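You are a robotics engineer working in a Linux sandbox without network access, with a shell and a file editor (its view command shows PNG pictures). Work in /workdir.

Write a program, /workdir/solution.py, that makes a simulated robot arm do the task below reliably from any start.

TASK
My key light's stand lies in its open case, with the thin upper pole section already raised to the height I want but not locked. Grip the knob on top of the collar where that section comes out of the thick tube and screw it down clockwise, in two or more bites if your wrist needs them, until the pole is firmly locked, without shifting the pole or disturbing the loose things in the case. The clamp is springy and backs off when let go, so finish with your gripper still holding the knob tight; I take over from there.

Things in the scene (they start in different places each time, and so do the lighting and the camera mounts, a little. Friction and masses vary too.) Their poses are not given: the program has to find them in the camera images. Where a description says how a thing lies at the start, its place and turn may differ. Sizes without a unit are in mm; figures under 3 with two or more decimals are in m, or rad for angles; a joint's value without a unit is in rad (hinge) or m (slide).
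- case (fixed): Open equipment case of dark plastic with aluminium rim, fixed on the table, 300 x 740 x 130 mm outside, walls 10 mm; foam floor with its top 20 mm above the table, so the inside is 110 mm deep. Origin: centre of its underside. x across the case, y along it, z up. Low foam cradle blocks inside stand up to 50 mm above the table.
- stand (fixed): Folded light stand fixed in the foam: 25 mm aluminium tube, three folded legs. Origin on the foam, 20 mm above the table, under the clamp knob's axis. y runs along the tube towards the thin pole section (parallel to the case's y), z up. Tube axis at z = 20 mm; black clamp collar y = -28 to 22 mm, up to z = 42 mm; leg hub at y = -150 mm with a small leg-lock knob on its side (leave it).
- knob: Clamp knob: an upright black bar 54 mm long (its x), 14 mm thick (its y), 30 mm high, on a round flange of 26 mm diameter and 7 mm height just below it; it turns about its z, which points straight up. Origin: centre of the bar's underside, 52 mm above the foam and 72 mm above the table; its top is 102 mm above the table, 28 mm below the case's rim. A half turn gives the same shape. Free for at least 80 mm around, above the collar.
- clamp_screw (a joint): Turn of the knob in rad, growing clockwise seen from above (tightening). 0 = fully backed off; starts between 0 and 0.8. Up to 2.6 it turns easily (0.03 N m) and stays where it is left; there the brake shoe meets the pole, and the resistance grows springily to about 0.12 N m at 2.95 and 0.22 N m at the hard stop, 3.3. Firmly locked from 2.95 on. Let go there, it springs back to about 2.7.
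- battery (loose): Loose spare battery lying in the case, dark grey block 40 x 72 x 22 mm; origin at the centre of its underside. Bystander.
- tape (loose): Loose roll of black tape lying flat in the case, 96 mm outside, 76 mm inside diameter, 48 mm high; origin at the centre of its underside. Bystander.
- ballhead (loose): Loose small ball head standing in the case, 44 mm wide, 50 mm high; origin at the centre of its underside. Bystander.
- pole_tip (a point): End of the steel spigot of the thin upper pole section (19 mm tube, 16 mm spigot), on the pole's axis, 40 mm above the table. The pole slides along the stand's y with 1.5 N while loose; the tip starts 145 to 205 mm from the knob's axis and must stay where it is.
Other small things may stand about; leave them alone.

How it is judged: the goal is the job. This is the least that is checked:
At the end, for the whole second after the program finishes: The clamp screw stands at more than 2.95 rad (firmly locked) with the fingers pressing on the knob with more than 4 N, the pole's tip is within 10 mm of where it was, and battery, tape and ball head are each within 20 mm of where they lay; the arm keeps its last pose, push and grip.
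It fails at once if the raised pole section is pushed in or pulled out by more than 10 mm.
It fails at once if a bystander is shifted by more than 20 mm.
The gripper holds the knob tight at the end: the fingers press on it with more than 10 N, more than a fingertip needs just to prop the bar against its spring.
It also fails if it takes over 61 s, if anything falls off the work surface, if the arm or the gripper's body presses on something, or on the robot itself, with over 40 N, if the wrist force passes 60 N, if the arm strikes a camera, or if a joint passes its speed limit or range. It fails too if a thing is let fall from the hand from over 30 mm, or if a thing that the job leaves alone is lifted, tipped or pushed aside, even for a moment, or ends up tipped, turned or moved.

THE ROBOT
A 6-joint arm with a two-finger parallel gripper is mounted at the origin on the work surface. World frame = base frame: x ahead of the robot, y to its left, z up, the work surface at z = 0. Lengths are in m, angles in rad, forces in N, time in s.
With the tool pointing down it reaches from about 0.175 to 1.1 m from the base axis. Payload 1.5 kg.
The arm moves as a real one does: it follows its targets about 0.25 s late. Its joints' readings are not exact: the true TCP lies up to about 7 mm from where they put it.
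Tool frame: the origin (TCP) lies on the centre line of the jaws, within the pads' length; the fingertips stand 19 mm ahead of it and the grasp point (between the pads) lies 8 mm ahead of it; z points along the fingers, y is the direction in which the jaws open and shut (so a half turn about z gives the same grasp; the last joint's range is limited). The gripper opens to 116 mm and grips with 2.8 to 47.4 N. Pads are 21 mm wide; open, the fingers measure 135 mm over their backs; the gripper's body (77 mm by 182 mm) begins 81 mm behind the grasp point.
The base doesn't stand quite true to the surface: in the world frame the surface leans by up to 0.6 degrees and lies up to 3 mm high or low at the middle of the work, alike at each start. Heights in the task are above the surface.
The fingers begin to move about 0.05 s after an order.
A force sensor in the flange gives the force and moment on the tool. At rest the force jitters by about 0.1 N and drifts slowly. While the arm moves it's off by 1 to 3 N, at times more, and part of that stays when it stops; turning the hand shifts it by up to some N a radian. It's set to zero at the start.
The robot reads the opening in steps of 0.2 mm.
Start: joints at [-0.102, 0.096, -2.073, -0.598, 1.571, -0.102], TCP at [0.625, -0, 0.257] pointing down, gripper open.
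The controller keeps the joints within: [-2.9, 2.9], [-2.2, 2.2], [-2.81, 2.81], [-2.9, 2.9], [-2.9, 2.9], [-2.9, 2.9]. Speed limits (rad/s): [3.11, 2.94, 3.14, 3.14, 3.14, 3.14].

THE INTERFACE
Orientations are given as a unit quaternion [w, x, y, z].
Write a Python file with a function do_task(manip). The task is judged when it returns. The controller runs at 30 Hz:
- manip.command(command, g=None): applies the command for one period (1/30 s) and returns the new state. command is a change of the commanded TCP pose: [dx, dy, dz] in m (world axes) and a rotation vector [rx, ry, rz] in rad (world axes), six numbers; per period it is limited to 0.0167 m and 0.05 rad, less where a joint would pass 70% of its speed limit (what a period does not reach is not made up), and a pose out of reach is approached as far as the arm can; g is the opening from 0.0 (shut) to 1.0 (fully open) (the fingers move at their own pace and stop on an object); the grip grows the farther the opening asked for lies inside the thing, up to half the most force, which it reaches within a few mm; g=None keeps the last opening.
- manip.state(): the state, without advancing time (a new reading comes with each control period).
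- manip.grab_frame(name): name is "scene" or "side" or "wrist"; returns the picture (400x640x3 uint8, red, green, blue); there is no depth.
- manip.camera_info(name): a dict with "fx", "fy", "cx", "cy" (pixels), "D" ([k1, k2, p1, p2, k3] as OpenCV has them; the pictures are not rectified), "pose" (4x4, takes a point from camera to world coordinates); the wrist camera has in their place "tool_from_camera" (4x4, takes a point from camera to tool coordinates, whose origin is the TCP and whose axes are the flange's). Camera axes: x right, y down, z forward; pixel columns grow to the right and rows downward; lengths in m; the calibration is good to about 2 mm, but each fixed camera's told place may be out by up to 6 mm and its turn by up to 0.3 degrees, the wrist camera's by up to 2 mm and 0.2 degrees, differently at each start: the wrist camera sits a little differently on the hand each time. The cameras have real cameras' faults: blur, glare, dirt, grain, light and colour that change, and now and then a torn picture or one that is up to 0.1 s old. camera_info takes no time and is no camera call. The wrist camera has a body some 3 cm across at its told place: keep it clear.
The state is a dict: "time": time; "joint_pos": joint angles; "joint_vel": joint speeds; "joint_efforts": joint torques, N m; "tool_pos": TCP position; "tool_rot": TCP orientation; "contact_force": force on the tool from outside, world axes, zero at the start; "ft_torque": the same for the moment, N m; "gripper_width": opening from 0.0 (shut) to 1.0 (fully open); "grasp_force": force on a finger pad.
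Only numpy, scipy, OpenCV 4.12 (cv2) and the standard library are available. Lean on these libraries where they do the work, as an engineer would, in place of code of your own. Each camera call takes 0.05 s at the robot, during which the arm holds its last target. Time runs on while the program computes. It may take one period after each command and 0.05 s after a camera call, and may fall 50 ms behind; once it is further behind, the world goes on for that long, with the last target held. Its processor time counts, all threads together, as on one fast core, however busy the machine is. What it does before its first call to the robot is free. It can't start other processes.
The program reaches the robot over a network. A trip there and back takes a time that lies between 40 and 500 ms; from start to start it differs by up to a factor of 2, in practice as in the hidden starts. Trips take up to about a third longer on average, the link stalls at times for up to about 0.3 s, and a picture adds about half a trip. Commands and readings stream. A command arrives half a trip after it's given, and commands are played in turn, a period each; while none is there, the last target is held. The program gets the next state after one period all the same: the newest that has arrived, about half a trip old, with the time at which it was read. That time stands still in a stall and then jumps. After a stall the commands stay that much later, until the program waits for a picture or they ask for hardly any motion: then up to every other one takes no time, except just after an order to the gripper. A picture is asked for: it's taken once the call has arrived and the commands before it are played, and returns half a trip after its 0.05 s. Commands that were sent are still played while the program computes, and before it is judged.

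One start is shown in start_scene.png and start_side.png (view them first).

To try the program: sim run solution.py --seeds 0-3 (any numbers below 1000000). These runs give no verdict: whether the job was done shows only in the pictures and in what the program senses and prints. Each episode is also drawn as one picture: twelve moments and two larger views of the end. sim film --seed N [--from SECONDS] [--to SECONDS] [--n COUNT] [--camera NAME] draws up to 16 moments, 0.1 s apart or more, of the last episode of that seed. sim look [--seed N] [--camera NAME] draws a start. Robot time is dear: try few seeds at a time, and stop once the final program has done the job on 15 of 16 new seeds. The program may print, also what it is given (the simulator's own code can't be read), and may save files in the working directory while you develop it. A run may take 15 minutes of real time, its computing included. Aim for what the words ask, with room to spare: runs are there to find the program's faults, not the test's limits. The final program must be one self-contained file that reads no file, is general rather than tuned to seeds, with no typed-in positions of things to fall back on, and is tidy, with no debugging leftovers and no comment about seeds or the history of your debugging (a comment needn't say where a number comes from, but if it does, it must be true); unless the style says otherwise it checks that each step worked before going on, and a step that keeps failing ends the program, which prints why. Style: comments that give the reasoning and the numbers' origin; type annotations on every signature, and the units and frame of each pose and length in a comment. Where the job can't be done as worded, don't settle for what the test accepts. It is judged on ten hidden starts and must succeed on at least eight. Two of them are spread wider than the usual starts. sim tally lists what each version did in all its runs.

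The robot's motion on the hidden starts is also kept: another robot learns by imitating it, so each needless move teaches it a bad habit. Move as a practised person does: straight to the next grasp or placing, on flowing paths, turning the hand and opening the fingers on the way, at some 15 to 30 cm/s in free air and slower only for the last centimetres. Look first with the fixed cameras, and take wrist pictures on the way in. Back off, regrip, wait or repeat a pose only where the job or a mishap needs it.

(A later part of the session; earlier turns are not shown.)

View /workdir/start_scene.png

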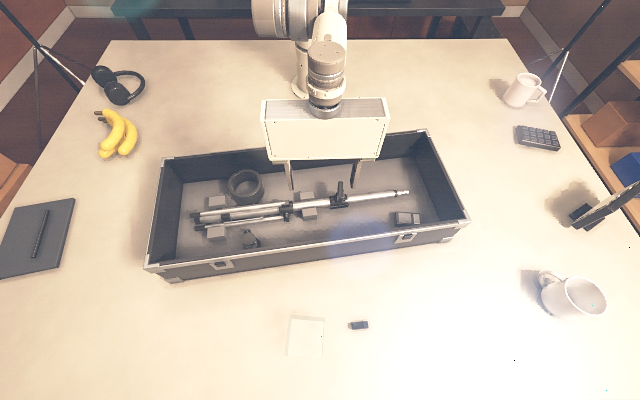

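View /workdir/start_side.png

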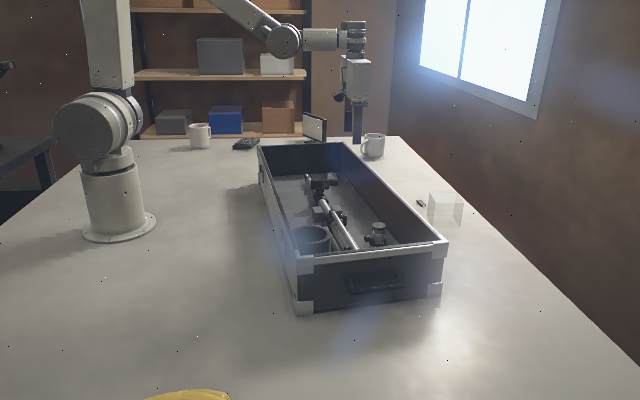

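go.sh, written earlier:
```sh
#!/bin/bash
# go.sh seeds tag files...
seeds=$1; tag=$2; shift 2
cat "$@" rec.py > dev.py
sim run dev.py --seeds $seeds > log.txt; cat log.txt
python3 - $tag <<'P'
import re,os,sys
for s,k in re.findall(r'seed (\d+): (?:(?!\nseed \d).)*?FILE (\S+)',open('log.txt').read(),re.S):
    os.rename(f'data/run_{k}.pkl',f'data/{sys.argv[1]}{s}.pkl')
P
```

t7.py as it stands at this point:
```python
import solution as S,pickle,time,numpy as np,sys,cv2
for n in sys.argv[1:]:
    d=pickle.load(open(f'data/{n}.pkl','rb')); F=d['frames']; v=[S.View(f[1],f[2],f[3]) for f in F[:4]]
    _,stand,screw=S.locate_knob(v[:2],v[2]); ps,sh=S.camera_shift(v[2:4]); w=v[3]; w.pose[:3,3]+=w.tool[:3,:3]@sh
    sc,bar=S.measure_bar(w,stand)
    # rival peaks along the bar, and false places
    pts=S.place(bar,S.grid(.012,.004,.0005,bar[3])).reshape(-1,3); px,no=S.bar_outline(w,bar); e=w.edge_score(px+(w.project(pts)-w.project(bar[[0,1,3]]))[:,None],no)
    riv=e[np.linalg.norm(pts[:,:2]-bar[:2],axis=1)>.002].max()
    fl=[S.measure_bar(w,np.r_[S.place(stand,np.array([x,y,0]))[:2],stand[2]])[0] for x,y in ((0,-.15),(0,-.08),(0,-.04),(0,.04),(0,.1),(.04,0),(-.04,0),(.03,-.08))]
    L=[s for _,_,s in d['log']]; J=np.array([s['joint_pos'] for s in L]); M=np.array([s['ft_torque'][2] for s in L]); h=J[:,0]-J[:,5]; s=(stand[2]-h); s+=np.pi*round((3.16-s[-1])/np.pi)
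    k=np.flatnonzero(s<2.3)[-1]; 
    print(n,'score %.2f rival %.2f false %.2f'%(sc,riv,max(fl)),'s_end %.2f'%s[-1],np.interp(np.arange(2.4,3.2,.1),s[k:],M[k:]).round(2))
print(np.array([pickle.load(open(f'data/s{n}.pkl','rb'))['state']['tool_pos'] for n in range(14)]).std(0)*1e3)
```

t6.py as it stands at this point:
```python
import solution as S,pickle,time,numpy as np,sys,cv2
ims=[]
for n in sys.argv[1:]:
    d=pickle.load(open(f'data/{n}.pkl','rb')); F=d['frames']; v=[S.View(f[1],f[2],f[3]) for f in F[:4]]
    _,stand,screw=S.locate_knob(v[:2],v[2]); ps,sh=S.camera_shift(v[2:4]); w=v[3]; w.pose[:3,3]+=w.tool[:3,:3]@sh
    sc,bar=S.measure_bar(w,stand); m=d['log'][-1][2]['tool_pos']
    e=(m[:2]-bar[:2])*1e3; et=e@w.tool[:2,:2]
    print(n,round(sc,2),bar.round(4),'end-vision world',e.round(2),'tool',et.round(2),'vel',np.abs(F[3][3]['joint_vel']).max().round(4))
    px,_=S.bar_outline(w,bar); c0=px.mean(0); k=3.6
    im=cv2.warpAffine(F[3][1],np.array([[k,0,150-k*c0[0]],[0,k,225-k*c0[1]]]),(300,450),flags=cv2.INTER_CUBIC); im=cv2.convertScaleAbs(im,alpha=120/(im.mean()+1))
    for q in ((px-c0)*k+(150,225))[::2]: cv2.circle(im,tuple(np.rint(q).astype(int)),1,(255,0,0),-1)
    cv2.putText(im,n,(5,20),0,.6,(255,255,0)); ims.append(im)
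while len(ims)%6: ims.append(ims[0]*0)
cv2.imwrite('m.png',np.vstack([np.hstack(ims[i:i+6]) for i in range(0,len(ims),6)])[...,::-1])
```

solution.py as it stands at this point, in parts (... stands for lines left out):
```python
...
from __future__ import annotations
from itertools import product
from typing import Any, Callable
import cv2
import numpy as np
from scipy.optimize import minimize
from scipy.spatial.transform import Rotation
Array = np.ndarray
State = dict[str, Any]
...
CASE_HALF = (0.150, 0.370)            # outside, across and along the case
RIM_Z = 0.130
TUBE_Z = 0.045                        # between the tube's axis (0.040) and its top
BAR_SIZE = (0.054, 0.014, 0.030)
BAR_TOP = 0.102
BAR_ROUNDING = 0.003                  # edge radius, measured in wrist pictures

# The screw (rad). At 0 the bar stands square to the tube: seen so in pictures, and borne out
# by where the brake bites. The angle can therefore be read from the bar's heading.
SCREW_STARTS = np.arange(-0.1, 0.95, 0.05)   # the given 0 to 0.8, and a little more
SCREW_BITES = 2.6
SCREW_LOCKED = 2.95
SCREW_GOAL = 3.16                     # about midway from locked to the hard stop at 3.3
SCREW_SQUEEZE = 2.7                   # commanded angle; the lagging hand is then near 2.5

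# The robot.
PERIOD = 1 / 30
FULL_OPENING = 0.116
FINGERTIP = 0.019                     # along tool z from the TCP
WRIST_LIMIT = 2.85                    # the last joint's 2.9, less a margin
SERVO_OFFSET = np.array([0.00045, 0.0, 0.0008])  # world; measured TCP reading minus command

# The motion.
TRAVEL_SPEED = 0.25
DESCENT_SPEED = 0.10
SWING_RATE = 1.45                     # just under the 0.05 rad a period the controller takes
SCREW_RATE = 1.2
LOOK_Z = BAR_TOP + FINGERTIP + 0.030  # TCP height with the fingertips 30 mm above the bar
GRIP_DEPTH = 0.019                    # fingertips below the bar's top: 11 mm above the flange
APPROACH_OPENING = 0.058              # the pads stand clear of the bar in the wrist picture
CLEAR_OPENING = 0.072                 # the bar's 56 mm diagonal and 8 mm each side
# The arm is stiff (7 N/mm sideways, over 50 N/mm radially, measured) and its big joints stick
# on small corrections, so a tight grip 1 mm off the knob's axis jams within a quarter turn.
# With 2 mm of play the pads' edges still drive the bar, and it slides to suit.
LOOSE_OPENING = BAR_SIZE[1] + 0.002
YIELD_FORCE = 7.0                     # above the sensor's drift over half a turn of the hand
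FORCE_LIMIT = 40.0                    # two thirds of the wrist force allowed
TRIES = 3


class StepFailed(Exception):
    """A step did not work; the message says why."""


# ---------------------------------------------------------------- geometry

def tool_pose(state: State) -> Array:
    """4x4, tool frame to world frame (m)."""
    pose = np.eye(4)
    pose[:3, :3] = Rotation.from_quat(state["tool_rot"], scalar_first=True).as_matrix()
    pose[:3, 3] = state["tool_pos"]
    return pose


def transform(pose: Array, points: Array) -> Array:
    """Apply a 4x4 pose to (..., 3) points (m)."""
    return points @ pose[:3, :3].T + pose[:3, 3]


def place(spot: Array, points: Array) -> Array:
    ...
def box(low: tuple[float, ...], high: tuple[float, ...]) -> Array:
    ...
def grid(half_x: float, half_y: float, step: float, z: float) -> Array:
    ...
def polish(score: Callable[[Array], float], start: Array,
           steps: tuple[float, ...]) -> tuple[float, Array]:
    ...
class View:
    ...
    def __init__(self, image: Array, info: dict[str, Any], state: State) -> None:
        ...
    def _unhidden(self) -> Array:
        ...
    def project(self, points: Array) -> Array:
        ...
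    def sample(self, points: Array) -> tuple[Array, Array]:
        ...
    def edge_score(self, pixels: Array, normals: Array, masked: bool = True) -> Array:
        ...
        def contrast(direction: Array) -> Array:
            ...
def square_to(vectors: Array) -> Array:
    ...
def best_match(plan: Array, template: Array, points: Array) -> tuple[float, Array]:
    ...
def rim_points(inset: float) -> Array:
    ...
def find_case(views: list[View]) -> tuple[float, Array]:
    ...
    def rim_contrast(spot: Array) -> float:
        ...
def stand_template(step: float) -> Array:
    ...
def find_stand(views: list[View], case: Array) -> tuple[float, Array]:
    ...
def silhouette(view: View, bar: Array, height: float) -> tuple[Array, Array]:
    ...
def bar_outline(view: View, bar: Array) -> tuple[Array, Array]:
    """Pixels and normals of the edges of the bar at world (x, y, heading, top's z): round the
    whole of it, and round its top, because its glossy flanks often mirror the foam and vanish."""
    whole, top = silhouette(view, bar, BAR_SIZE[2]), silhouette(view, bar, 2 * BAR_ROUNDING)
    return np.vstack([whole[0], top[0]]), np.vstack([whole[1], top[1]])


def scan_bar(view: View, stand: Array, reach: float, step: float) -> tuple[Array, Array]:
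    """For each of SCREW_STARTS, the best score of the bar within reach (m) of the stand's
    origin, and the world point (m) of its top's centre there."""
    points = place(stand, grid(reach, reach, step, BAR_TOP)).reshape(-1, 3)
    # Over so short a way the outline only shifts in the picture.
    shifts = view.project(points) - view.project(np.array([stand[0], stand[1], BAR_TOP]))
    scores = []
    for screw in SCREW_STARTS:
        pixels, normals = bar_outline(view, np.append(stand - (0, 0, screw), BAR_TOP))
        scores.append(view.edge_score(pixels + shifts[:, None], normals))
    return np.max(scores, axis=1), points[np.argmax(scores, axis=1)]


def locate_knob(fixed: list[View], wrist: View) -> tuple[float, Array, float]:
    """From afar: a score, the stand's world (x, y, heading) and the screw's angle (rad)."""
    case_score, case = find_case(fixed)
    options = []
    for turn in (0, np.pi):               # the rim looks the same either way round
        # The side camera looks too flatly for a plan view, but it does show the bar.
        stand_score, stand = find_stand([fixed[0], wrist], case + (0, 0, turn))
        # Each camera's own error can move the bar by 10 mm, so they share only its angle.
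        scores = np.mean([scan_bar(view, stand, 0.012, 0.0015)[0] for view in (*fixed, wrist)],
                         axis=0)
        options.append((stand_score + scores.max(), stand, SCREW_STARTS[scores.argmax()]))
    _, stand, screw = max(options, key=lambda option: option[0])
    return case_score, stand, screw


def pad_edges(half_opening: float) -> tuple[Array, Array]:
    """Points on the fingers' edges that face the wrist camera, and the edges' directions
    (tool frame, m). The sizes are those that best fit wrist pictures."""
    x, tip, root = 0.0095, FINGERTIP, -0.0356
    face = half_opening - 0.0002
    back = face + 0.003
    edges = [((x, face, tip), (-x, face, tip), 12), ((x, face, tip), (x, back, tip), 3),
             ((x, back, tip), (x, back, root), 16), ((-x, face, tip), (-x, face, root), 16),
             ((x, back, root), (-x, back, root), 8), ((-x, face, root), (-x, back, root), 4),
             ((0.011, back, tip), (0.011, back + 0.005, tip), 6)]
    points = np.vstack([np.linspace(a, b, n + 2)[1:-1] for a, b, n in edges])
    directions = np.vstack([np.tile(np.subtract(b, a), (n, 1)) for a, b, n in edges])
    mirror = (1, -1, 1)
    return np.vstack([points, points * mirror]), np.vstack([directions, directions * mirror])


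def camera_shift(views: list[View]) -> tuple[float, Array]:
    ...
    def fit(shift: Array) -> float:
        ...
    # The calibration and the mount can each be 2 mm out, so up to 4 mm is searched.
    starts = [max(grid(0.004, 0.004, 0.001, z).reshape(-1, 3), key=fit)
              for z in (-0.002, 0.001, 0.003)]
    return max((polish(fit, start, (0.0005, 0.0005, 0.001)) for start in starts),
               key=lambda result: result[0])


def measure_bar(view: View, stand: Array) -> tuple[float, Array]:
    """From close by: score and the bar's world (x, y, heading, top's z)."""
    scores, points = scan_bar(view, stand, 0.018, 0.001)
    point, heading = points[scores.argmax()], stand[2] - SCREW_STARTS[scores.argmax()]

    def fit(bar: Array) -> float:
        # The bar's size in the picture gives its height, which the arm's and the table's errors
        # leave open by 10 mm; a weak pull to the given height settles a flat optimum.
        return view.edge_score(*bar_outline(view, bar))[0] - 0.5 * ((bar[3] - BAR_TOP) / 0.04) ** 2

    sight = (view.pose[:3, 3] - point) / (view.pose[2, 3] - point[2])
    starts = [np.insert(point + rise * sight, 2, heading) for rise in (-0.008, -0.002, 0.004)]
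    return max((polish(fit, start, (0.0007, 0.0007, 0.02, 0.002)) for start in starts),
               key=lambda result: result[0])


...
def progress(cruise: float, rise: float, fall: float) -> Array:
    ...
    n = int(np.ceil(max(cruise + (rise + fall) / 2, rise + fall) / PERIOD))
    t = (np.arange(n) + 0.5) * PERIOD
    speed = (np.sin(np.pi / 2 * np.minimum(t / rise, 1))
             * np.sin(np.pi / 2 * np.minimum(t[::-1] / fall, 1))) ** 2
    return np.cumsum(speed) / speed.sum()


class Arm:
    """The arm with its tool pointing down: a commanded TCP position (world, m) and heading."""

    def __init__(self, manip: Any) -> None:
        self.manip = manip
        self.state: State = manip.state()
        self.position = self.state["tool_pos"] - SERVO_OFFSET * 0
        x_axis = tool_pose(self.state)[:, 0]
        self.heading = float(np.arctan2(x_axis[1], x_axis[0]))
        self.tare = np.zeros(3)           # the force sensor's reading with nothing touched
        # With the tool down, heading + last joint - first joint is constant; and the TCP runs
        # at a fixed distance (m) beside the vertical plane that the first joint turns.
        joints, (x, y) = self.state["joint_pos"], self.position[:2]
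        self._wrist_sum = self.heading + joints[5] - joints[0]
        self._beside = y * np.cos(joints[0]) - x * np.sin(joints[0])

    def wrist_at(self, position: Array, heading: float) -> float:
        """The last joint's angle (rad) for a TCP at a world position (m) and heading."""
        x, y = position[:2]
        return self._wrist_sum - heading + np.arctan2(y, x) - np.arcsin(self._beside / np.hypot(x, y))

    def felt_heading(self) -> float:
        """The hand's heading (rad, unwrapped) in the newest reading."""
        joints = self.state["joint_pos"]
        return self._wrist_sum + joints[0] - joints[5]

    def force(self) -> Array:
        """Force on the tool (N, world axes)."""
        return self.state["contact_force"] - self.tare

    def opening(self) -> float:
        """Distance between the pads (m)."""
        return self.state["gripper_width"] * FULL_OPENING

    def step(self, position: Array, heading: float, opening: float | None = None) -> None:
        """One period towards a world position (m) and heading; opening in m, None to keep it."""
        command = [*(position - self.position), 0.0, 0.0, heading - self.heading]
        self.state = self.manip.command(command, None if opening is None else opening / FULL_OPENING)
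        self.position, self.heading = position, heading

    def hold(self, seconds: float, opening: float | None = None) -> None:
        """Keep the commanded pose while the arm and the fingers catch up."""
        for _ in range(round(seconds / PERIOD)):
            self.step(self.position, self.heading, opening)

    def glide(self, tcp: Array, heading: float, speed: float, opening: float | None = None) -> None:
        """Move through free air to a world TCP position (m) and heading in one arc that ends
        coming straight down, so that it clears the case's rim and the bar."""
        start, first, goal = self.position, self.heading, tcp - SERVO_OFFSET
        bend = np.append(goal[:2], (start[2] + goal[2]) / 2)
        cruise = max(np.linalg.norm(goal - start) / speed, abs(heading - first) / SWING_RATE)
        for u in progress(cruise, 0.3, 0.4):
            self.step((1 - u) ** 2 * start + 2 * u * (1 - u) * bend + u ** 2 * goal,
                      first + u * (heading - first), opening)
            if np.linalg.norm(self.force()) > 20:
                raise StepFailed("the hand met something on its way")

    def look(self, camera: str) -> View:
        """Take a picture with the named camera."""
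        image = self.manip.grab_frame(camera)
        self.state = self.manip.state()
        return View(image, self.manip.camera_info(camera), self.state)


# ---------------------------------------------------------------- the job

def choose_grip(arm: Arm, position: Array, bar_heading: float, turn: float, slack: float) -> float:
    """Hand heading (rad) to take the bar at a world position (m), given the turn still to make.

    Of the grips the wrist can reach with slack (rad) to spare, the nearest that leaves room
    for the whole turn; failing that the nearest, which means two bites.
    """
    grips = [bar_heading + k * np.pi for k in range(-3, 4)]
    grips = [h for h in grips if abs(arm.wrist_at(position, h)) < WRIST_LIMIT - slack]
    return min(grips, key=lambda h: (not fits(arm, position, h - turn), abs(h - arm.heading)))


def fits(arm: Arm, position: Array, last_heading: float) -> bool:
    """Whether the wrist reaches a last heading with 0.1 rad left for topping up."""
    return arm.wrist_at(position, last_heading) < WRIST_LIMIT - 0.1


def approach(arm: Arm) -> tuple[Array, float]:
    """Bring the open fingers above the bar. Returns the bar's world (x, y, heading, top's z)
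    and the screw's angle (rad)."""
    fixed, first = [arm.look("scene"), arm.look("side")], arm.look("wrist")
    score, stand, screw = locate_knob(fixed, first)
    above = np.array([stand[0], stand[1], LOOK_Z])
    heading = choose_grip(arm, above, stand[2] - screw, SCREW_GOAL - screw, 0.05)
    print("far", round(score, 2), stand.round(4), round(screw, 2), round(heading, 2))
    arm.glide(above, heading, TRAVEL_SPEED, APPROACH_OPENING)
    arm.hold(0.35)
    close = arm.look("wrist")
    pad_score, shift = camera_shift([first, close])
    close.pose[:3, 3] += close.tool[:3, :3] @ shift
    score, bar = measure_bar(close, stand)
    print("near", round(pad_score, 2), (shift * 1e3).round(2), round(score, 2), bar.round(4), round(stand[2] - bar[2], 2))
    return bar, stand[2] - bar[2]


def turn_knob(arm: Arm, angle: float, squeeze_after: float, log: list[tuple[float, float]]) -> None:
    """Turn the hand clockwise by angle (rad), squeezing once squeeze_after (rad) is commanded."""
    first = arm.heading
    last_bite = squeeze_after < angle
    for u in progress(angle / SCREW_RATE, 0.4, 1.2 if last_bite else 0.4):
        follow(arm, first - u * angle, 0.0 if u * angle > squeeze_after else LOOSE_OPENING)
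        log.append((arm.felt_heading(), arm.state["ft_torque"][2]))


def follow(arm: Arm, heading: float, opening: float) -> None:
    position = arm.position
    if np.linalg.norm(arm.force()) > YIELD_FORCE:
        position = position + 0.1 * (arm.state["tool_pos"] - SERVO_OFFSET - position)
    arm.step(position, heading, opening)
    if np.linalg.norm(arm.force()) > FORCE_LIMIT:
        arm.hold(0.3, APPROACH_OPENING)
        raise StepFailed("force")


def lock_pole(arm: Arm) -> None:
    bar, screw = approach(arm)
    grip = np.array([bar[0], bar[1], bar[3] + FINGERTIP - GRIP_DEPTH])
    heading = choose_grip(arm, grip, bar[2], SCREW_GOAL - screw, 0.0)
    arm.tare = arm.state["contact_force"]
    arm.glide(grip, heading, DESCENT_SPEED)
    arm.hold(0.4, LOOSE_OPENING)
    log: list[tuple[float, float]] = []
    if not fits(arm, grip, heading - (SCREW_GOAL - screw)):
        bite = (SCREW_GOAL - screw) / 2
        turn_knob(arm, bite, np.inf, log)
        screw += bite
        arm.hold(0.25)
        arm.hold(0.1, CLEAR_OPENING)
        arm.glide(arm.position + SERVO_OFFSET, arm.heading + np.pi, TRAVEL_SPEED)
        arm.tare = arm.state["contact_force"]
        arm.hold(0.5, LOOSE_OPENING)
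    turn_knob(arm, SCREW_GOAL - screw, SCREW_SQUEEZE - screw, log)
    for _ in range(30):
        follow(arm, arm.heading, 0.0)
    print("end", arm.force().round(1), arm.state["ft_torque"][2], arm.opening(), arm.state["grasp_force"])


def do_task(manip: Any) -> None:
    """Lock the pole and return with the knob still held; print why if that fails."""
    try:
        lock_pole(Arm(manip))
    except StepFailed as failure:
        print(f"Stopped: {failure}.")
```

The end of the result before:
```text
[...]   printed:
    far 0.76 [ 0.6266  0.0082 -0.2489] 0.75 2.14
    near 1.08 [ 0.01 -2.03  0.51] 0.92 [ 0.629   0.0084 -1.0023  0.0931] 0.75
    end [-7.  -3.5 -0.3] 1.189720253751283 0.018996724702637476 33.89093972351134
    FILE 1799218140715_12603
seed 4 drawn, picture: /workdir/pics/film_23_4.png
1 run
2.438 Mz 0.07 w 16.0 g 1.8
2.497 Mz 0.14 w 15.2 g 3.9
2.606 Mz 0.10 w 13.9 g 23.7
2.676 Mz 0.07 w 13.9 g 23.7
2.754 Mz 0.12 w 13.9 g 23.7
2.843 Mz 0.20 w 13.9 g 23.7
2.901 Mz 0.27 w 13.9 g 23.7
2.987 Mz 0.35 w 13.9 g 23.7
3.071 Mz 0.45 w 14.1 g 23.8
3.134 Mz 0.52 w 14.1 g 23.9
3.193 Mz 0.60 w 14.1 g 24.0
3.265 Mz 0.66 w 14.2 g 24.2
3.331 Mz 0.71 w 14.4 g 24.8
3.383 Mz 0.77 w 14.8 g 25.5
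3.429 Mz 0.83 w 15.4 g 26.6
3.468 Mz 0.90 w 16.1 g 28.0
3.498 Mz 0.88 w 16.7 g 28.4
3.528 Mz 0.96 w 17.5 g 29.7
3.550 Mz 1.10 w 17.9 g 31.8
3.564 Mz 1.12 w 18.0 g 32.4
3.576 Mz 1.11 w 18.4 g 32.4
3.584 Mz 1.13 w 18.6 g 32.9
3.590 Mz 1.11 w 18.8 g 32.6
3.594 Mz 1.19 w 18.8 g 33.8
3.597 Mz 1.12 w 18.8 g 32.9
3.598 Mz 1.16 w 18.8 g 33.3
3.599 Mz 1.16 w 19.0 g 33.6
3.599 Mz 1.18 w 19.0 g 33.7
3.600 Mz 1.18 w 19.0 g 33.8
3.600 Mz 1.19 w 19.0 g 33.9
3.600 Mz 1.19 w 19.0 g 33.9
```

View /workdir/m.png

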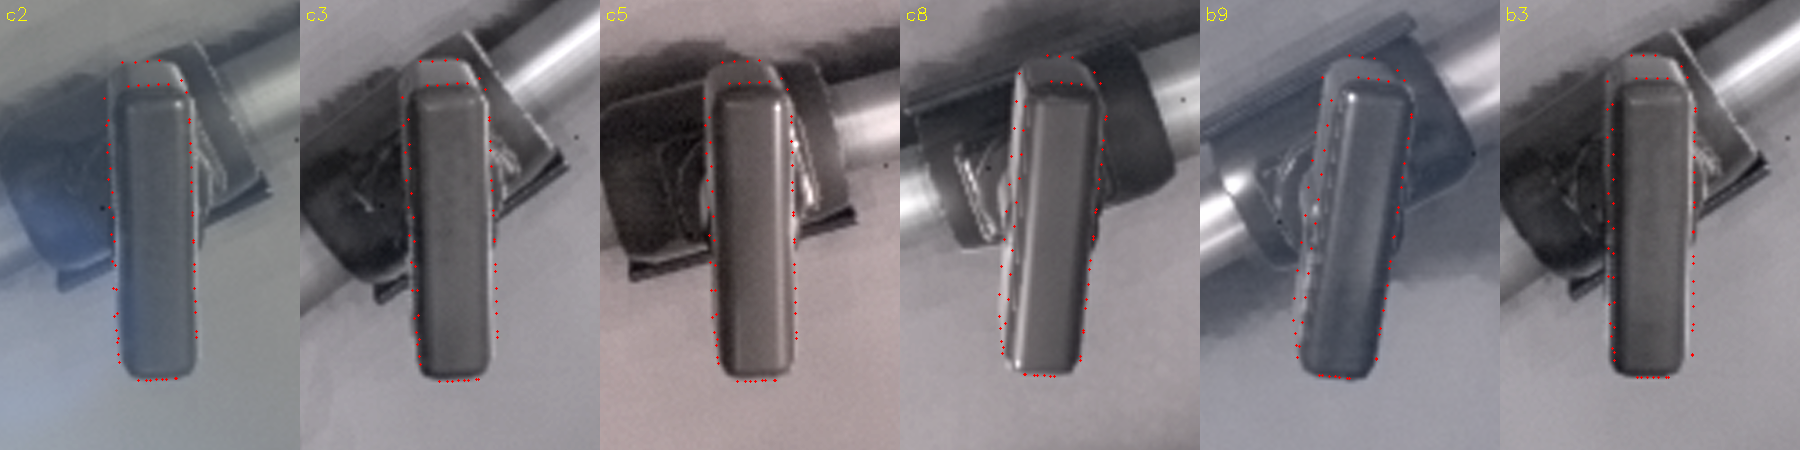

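```bash
cd /workdir; python3 - <<'E'
s=open('solution.py').read()
a=s.index("# The screw (rad)."); b=s.index("class StepFailed")
s=s[:a]+'''# The screw (rad). At 0 the bar stands square to the tube: seen so in pictures, and borne out
# by where the hard stop is felt. The angle can therefore be read from the bar's heading.
SCREW_AT_START = np.arange(-0.1, 0.95, 0.05)   # the given 0 to 0.8, and a little more
SCREW_LET_GO = np.arange(-0.15, 2.95, 0.05)    # wherever it can rest after an earlier try
SCREW_BITES = 2.6
SCREW_LOCKED = 2.95
SCREW_GOAL = 3.16                     # about midway from locked to the hard stop at 3.3
SCREW_SQUEEZE = 2.7                   # as commanded; the lagging hand is then near 2.5
LOCK_MOMENT = 0.12 - 0.03             # N m above the free run, from the task description

# The robot.
PERIOD = 1 / 30
FULL_OPENING = 0.116
FINGERTIP = 0.019                     # along tool z from the TCP
FINGER_SPEED = 0.12                   # m/s of opening, measured
WRIST_LIMIT = 2.85                    # the last joint's 2.9, less a margin
# Measured: a settled TCP reads the first reading plus all commands, plus this (world, m).
START_OFFSET = np.array([0.00045, 0.0, 0.0008])

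# The motion.
TRAVEL_SPEED = 0.25
DESCENT_SPEED = 0.10
SWING_RATE = 1.45                     # rad/s; just under the 0.05 rad a period allowed
SCREW_RATE = 1.2
LOOK_Z = BAR_TOP + FINGERTIP + 0.030  # world z of the TCP, fingertips 30 mm above the bar
GRIP_DEPTH = 0.019                    # fingertips below the bar's top: 11 mm above the flange
APPROACH_OPENING = 0.058              # the pads stand clear of the bar in the wrist picture
CLEAR_OPENING = 0.072                 # the bar's 56 mm diagonal and 8 mm each side
# The arm is stiff (measured: 7 N/mm sideways, some 50 N/mm radially) and its big joints stick
# on small corrections, so a tight grip 1 mm off the knob's axis jams within a quarter turn.
# With 2 mm of play the pads' edges still drive the bar, and it slides to suit.
LOOSE_OPENING = BAR_SIZE[1] + 0.002

# The checks.
MIN_CASE_SCORE = 0.25                 # the case scores 0.4 to 0.8
MIN_PAD_SCORE = 0.4                   # the pads score 0.6 to 1.3
MIN_BAR_SCORE = 0.5                   # the bar scores 0.6 to 1.1, other spots up to about 0.5
TOUCH_FORCE = 0.3                     # on a pad; it reads 0 in free air, 1.5 turning the knob
TIGHT_FORCE = 15.0                    # on a pad; 10 is asked for and a full squeeze gives 24
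PRISED_FORCE = 27.0                   # on a pad; only the hard stop forces the fingers so
BUMP_FORCE = 12.0                     # upwards, the direction in which the sensor drifts least
JAM_FORCE = 35.0                      # well under the 60 allowed, as the reading comes late
TRIES = 3


'''+s[b:]
s=s.replace('''def scan_bar(view: View, stand: Array, reach: float, step: float) -> tuple[Array, Array]:
    """For each of SCREW_STARTS, the best score of the bar within reach (m) of the stand's
    origin, and the world point (m) of its top's centre there."""''','''def scan_bar(view: View, stand: Array, screws: Array, reach: float,
             step: float) -> tuple[Array, Array]:
    """For each screw angle (rad), the bar's best score within reach (m) of the stand at world
    (x, y, heading), and the world point (m) of its top's centre there."""''')
s=s.replace("for screw in SCREW_STARTS:","for screw in screws:")
a=s.index("def locate_knob"); b=s.index("def pad_edges")
s=s[:a]+'''def locate_knob(scene: View, side: View, wrist: View, screws: Array) -> tuple[Array, float]:
    """From afar: the stand's world (x, y, heading) and the likeliest of the screw angles (rad)."""
    case_score, case = find_case([scene, side])
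    if case_score < MIN_CASE_SCORE:
        raise StepFailed(f"the case's rim was not found (score {case_score:.2f})")
    options = []
    for turn in (0, np.pi):               # the rim looks the same either way round
        # The side camera looks too flatly for a plan view, but it does show the bar.
        stand_score, stand = find_stand([scene, wrist], case + (0, 0, turn))
        # Each camera's own error can move the bar by 10 mm, so they share only its angle.
        scores = np.mean([scan_bar(view, stand, screws, 0.012, 0.0015)[0]
                          for view in (scene, side, wrist)], axis=0)
        options.append((stand_score + scores.max(), stand, screws[scores.argmax()]))
    return max(options, key=lambda option: option[0])[1:]


'''+s[b:]
s=s.replace('''def measure_bar(view: View, stand: Array) -> tuple[float, Array]:
    """From close by: score and the bar's world (x, y, heading, top's z)."""
    scores, points = scan_bar(view, stand, 0.018, 0.001)
    point, heading = points[scores.argmax()], stand[2] - SCREW_STARTS[scores.argmax()]
''','''def measure_bar(view: View, stand: Array, screws: Array) -> tuple[float, Array]:
    """From close by: score and world (x, y, heading, top's z) of the bar, near the stand at
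    world (x, y, heading) and one of the screw angles (rad)."""
    scores, points = scan_bar(view, stand, screws, 0.018, 0.001)
    point, heading = points[scores.argmax()], stand[2] - screws[scores.argmax()]
''')
s=s[:s.index("class Arm:")]+'''class Arm:
    """The arm with its tool pointing down: a commanded TCP position (world, m) and heading."""

    def __init__(self, manip: Any) -> None:
        self.manip = manip
        self.state: State = manip.state()
        self.position = self.state["tool_pos"] + START_OFFSET
        x_axis = tool_pose(self.state)[:, 0]
        self.heading = float(np.arctan2(x_axis[1], x_axis[0]))
        # With the tool down, heading + last joint - first joint is constant; and the TCP runs
        # at a fixed distance (m) beside the vertical plane that the first joint turns.
        joints, (x, y) = self.state["joint_pos"], self.position[:2]
        self._wrist_sum = self.heading + joints[5] - joints[0]
        self._beside = y * np.cos(joints[0]) - x * np.sin(joints[0])

    def heading_range(self, position: Array) -> tuple[float, float]:
        """Lowest and highest heading (rad) the wrist allows at a world TCP position (m)."""
        x, y = position[:2]
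        middle = self._wrist_sum + np.arctan2(y, x) - np.arcsin(self._beside / np.hypot(x, y))
        return middle - WRIST_LIMIT, middle + WRIST_LIMIT

    def felt_heading(self) -> float:
        """The hand's heading (rad, not wrapped) in the newest reading."""
        joints = self.state["joint_pos"]
        return self._wrist_sum + joints[0] - joints[5]

    def opening(self) -> float:
        """Distance between the pads (m) in the newest reading."""
        return self.state["gripper_width"] * FULL_OPENING

    def step(self, position: Array, heading: float, opening: float | None = None) -> None:
        """One period towards a world position (m) and heading; opening in m, None to keep it."""
        command = [*(position - self.position), 0.0, 0.0, heading - self.heading]
        share = None if opening is None else opening / FULL_OPENING
        self.state = self.manip.command(command, share)
        self.position, self.heading = position, heading

    def hold(self, seconds: float, opening: float | None = None) -> None:
        """Keep the commanded pose while the arm catches up or the fingers go to opening (m)."""
        for _ in range(round(seconds / PERIOD)):
            self.step(self.position, self.heading, opening)

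    def glide(self, goal: Array, heading: float, speed: float,
              opening: float | None = None) -> None:
        """Move through free air to a world TCP position (m) and heading at up to speed (m/s),
        in one arc that ends vertically and so clears the case's rim and the bar."""
        start, first, rest = self.position, self.heading, self.state["contact_force"][2]
        bend = np.append(goal[:2], (start[2] + goal[2]) / 2)
        t = np.linspace(0, 1, 50)[:, None]
        arc = (1 - t) ** 2 * start + 2 * t * (1 - t) * bend + t ** 2 * goal
        run = np.append(0, np.cumsum(np.linalg.norm(np.diff(arc, axis=0), axis=1)))
        for u in progress(max(run[-1] / speed, abs(heading - first) / SWING_RATE), 0.3, 0.4):
            position = np.array([np.interp(u * run[-1], run, axis) for axis in arc.T])
            self.step(position, first + u * (heading - first), opening)
            if self.state["contact_force"][2] - rest > BUMP_FORCE:
                raise StepFailed("the hand came down on something")

    def look(self, camera: str) -> View:
        """Take a picture with the named camera."""
        image = self.manip.grab_frame(camera)
        self.state = self.manip.state()
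        return View(image, self.manip.camera_info(camera), self.state)


class Bite:
    """One hold on the bar: close loosely round it, turn it, and note what is felt."""

    def __init__(self, arm: Arm, zero: float) -> None:
        """zero is the hand's heading (rad) at which, in this hold, the screw stands at 0."""
        self.arm, self.zero = arm, zero
        self.touched = False
        self.screws: list[float] = []     # felt angle (rad) and moment (N m), period by period
        self.moments: list[float] = []
        arm.hold((arm.opening() - LOOSE_OPENING) / FINGER_SPEED, LOOSE_OPENING)
        self.rest = arm.state["contact_force"]

    def screw(self) -> float:
        """The screw angle (rad) that the hand has been told to take."""
        return self.zero - self.arm.heading

    def reach(self) -> float:
        """The screw angle (rad) at which the wrist runs out."""
        return self.zero - self.arm.heading_range(self.arm.position)[0]

    def step(self, screw: float) -> None:
        """One period towards a screw angle (rad), going along with the knob's true axis."""
        arm, position = self.arm, self.arm.position
        if arm.state["grasp_force"] > TOUCH_FORCE:
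            # The knob springs the arm towards its axis. Moving the target to where the TCP is
            # (in about 0.3 s) takes the strain off. Unlike force control this cannot overshoot
            # on a slow link, and the force sensor, which drifts as the hand turns, is not used.
            position = position + 0.1 * (arm.state["tool_pos"] - position)
            self.touched = True
        arm.step(position, self.zero - screw, 0.0 if screw > SCREW_SQUEEZE else LOOSE_OPENING)
        self.screws.append(self.zero - arm.felt_heading())
        self.moments.append(arm.state["ft_torque"][2])
        if np.linalg.norm(arm.state["contact_force"] - self.rest) > JAM_FORCE:
            arm.hold(0.2, CLEAR_OPENING)
            raise StepFailed("the knob jammed in the fingers")

    def turn_to(self, goal: float, easing: float) -> None:
        """Turn to a screw angle (rad), slowing over the last easing (s); stop at the hard stop."""
        first = self.screw()
        for u in progress((goal - first) / SCREW_RATE, 0.4, easing):
            self.step(first + u * (goal - first))
            if self.arm.state["grasp_force"] > PRISED_FORCE:
                return

    def settle(self) -> None:
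        """Wait, for 2 s at most, until the readings show that the hand has arrived."""
        for _ in range(60):
            self.step(self.screw())
            if abs(self.screws[-1] - self.screw()) < 0.015:
                return

    def shortfall(self) -> float:
        """How much further (rad) the screw must go to be surely locked; 0 or less if it is.

        The moment's size alone is not trusted: the sensor drifts, and the clamp measures
        several times stiffer than described. But the resistance cannot begin before the shoe
        bites, so having turned against it from bite to lock is proof enough.
        """
        screws, moments = np.array(self.screws), np.array(self.moments)
        free_run = (screws > SCREW_BITES - 0.4) & (screws < max(SCREW_BITES, screws[0] + 0.05))
        rise = moments - np.median(moments[free_run] if free_run.any() else moments)
        against = 0.0
        if rise[-5:].mean() > LOCK_MOMENT:
            against = screws[-1] - screws[rise < LOCK_MOMENT / 2][-1]
        return SCREW_LOCKED - SCREW_BITES - against


# ---------------------------------------------------------------- the job

def grips(arm: Arm, position: Array, bar_heading: float, overreach: float) -> list[float]:
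    """Headings (rad) square on the bar, nearest first, that are in the wrist's range at a world
    position (m) or up to overreach (rad) beyond its anticlockwise end."""
    lowest, highest = arm.heading_range(position)
    headings = [bar_heading + half_turns * np.pi for half_turns in range(-3, 4)]
    return sorted((h for h in headings if lowest < h < highest + overreach),
                  key=lambda h: abs(h - arm.heading))


def approach(arm: Arm, screws: Array) -> tuple[Array, float]:
    """Bring the open fingers above the bar, whose screw stands near one of the given angles.
    Returns the bar's world (x, y, heading, top's z) and the screw's angle (rad)."""
    scene, side, first = arm.look("scene"), arm.look("side"), arm.look("wrist")
    stand, screw = locate_knob(scene, side, first, screws)
    above = np.array([stand[0], stand[1], LOOK_Z])
    lowest, highest = arm.heading_range(above)
    # Prefer a grip that leaves room for the whole turn and 0.1 rad for topping up: winding the
    # wrist back on the way is no more motion than doing so between two bites.
    options = grips(arm, above, stand[2] - screw, 0.05)
    heading = next((h for h in options if h - (SCREW_GOAL - screw) > lowest + 0.1), options[0])
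    arm.glide(above, min(heading, highest), TRAVEL_SPEED, APPROACH_OPENING)
    arm.hold(0.35)                        # the arm's lag: the picture must match the reading

    for _ in range(2):                    # a picture can be torn or blurred
        close = arm.look("wrist")
        pad_score, shift = camera_shift([first, close])
        if pad_score > MIN_PAD_SCORE:     # else the told place must do; the loose grip allows it
            close.pose[:3, 3] += close.tool[:3, :3] @ shift
        score, bar = measure_bar(close, stand, screws)
        if score > MIN_BAR_SCORE:
            return bar, stand[2] - bar[2]
    raise StepFailed(f"the knob was not found under the hand (score {score:.2f})")


def descend(arm: Arm, bar: Array) -> float:
    """Lower the open fingers round the bar at world (x, y, heading, top's z). Returns the
    heading (rad) at which the hand is square on it."""
    grip = np.array([bar[0], bar[1], bar[3] - GRIP_DEPTH + FINGERTIP])
    # If the wrist stops just short of square, the closing pads nudge the bar the right way.
    square = grips(arm, grip, bar[2], 0.25)[0]
    heading = min(square, arm.heading_range(grip)[1])
    if abs(heading - arm.heading) > 0.8:  # too big a turn to make with the bar between the pads
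        arm.glide(np.append(grip[:2], LOOK_Z), heading, TRAVEL_SPEED)
    arm.glide(grip, heading, DESCENT_SPEED)
    return square


def first_of_two_bites(arm: Arm, bite: Bite) -> Bite:
    """Turn half of what is left, let go, wind the wrist back half a turn and take a new hold."""
    bite.turn_to(min((bite.screw() + SCREW_GOAL) / 2, bite.reach()), 0.4)
    arm.hold(0.25)                        # the hand lags its target, the fingers do not
    if not bite.touched:
        raise StepFailed("the fingers did not feel the knob")
    arm.hold(0.1, CLEAR_OPENING)
    # Wide open, the fingers swing round the bar where they are; nothing else stands that near.
    arm.glide(arm.position, arm.heading + np.pi, TRAVEL_SPEED)
    return Bite(arm, bite.zero + np.pi)


def tighten(arm: Arm, bite: Bite) -> None:
    """Turn home, squeezing on the way, and make sure that the pole is locked and the knob held."""
    goal = SCREW_GOAL
    for _ in range(TRIES):
        bite.turn_to(min(goal, bite.reach()), 1.2)
        bite.settle()
        if arm.opening() < BAR_SIZE[1] - 0.002 or arm.state["grasp_force"] < TIGHT_FORCE:
            raise StepFailed("the knob is not held tight")
        if arm.state["grasp_force"] > PRISED_FORCE or bite.shortfall() <= 0:
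            return
        goal = bite.screw() + bite.shortfall() + 0.06
    raise StepFailed("the clamp's resistance did not build up")


def lock_pole(arm: Arm, screws: Array) -> None:
    """One try at the whole job, with the screw near one of the given angles (rad)."""
    bar, screw = approach(arm, screws)
    bite = Bite(arm, descend(arm, bar) + screw)
    if bite.reach() < SCREW_GOAL + 0.08:
        bite = first_of_two_bites(arm, bite)
    tighten(arm, bite)
    print(f"Locked at about {bite.screws[-1]:.2f} rad, "
          f"holding the knob with {arm.state['grasp_force']:.0f} N.")


def withdraw(arm: Arm) -> None:
    """After a mishap, let go and rise to where the knob can be seen again."""
    if arm.position[2] < LOOK_Z - 0.001:
        arm.hold(0.7, CLEAR_OPENING)
        arm.glide(np.append(arm.position[:2], LOOK_Z), arm.heading, DESCENT_SPEED)
    arm.hold(0.4)


def do_task(manip: Any) -> None:
    """Lock the pole and return with the knob still held; print why if that fails."""
    arm = Arm(manip)
    for attempt in range(TRIES):
        try:
            if attempt:
                withdraw(arm)
            lock_pole(arm, SCREW_LET_GO if attempt else SCREW_AT_START)
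            return
        except StepFailed as failure:
            print(f"Try {attempt + 1} of {TRIES} failed: {failure}.")
    print("Giving up: the pole is not known to be locked.")
'''
open('solution.py','w').write(s)
for f in ('t6.py','t7.py'):
    t=open(f).read().replace("_,stand,screw=S.locate_knob(v[:2],v[2])","stand,screw=S.locate_knob(*v[:3],S.SCREW_AT_START)").replace("S.measure_bar(w,stand)","S.measure_bar(w,stand,S.SCREW_AT_START)").replace("stand[2]])[0]","stand[2]],S.SCREW_AT_START)[0]")
    t=t.replace("print(n,round(sc,2),bar.round(4),","print(n,'pad %.2f bar %.2f'%(ps,sc),'ds %.2f'%(stand[2]-bar[2]-screw),'dxy',((bar-np.r_[stand,0])[:2]*1e3).round(),'z %.1f'%(bar[3]*1e3),").replace("['joint_vel'])","['joint_vel'][:5])").replace("print(np.array([pickle","0 and print(np.array([pickle")
    open(f,'w').write(t)
E
./go.sh 0,6,7,11,12,13 d solution.py | grep -v "FILE\|drawn\|printed"; python3 plot.py d0 d6 d7 d11 d12 d13; mv m.png p.png; python3 t6.py d0 d6 d7 d11 d12 d13; python3 t7.py d0 d6 d7 d11 d12 d13
```

View /workdir/p.png

View /workdir/m.png

```text
seed 0: ran (18.31 s, 1.72 s of it while the program computed)
  peaks (forces smoothed over 0.04 s; joint_speed as a share of its limit): {'wrist_N': 32.75, 'joint_speed': 0.43}
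    Try 1 of 3 failed: the knob jammed in the fingers.
    Locked at about 3.15 rad, holding the knob with 24 N.
seed 6: ran (13.17 s, 0.63 s of it while the program computed)
  peaks (forces smoothed over 0.04 s; joint_speed as a share of its limit): {'wrist_N': 17.45, 'joint_speed': 0.46}
    Locked at about 3.15 rad, holding the knob with 24 N.
seed 7: ran (13.77 s, 0.59 s of it while the program computed)
  peaks (forces smoothed over 0.04 s; joint_speed as a share of its limit): {'wrist_N': 9.13, 'joint_speed': 0.46}
    Locked at about 3.15 rad, holding the knob with 24 N.
seed 11: ran (27.65 s, 2.83 s of it while the program computed)
  peaks (forces smoothed over 0.04 s; joint_speed as a share of its limit): {'wrist_N': 47.33, 'joint_speed': 0.46}
    Try 1 of 3 failed: the hand came down on something.
    Try 2 of 3 failed: the knob jammed in the fingers.
    Locked at about 3.15 rad, holding the knob with 24 N.
seed 12: ran (9.72 s, 0.59 s of it while the program computed)
  peaks (forces smoothed over 0.04 s; joint_speed as a share of its limit): {'wrist_N': 15.7, 'joint_speed': 0.39}
    Locked at about 3.15 rad, holding the knob with 24 N.
seed 13: ran (10.96 s, 0.63 s of it while the program computed)
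  peaks (forces smoothed over 0.04 s; joint_speed as a share of its limit): {'wrist_N': 23.31, 'joint_speed': 0.54}
    Locked at about 3.15 rad, holding the knob with 24 N.
6 run
d0 pad 0.99 bar 0.82 ds -0.05 dxy [3. 1.] z 94.5 end-vision world [ 0.05 -0.87] tool [-0.58 -0.65] vel 0.0153
d6 pad 0.67 bar 0.62 ds 0.01 dxy [-0.  1.] z 92.3 end-vision world [0.01 0.58] tool [-0.16 -0.56] vel 0.02
d7 pad 1.26 bar 0.89 ds -0.11 dxy [ 3. -6.] z 94.6 end-vision world [ 0.2  -0.84] tool [-0.04  0.86] vel 0.0265
d11 pad 1.32 bar 0.78 ds -0.08 dxy [0. 8.] z 93.2 end-vision world [ 2.45 -0.35] tool [ 2.41 -0.59] vel 0.0096
d12 pad 0.91 bar 0.70 ds -0.16 dxy [-2. -3.] z 96.2 end-vision world [ 0.8  -0.63] tool [0.92 0.44] vel 0.0157
d13 pad 1.14 bar 1.00 ds -0.08 dxy [0. 0.] z 92.8 end-vision world [0.6  1.07] tool [0.58 1.08] vel 0.0137
d0 score 0.82 rival 0.67 false 0.29 s_end 3.14 [0.06 0.06 0.04 0.14 0.25 0.36 0.47 0.61 0.65]
d6 score 0.62 rival 0.46 false 0.35 s_end 3.15 [-0.03  0.01 -0.06  0.07  0.17  0.29  0.45  0.56  0.62]
d7 score 0.89 rival 0.72 false 0.45 s_end 3.15 [0.09 0.21 0.12 0.11 0.19 0.27 0.35 0.44 0.5 ]
d11 score 0.78 rival 0.65 false 0.51 s_end 3.16 [-0.01 -0.01 -0.01  0.08  0.15  0.24  0.34  0.43  0.5 ]
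d12 score 0.70 rival 0.59 false 0.41 s_end 3.15 [0.2  0.19 0.18 0.19 0.28 0.37 0.47 0.56 0.6 ]
d13 score 1.00 rival 0.81 false 0.31 s_end 3.15 [0.09 0.17 0.08 0.14 0.25 0.36 0.47 0.58 0.66]
```

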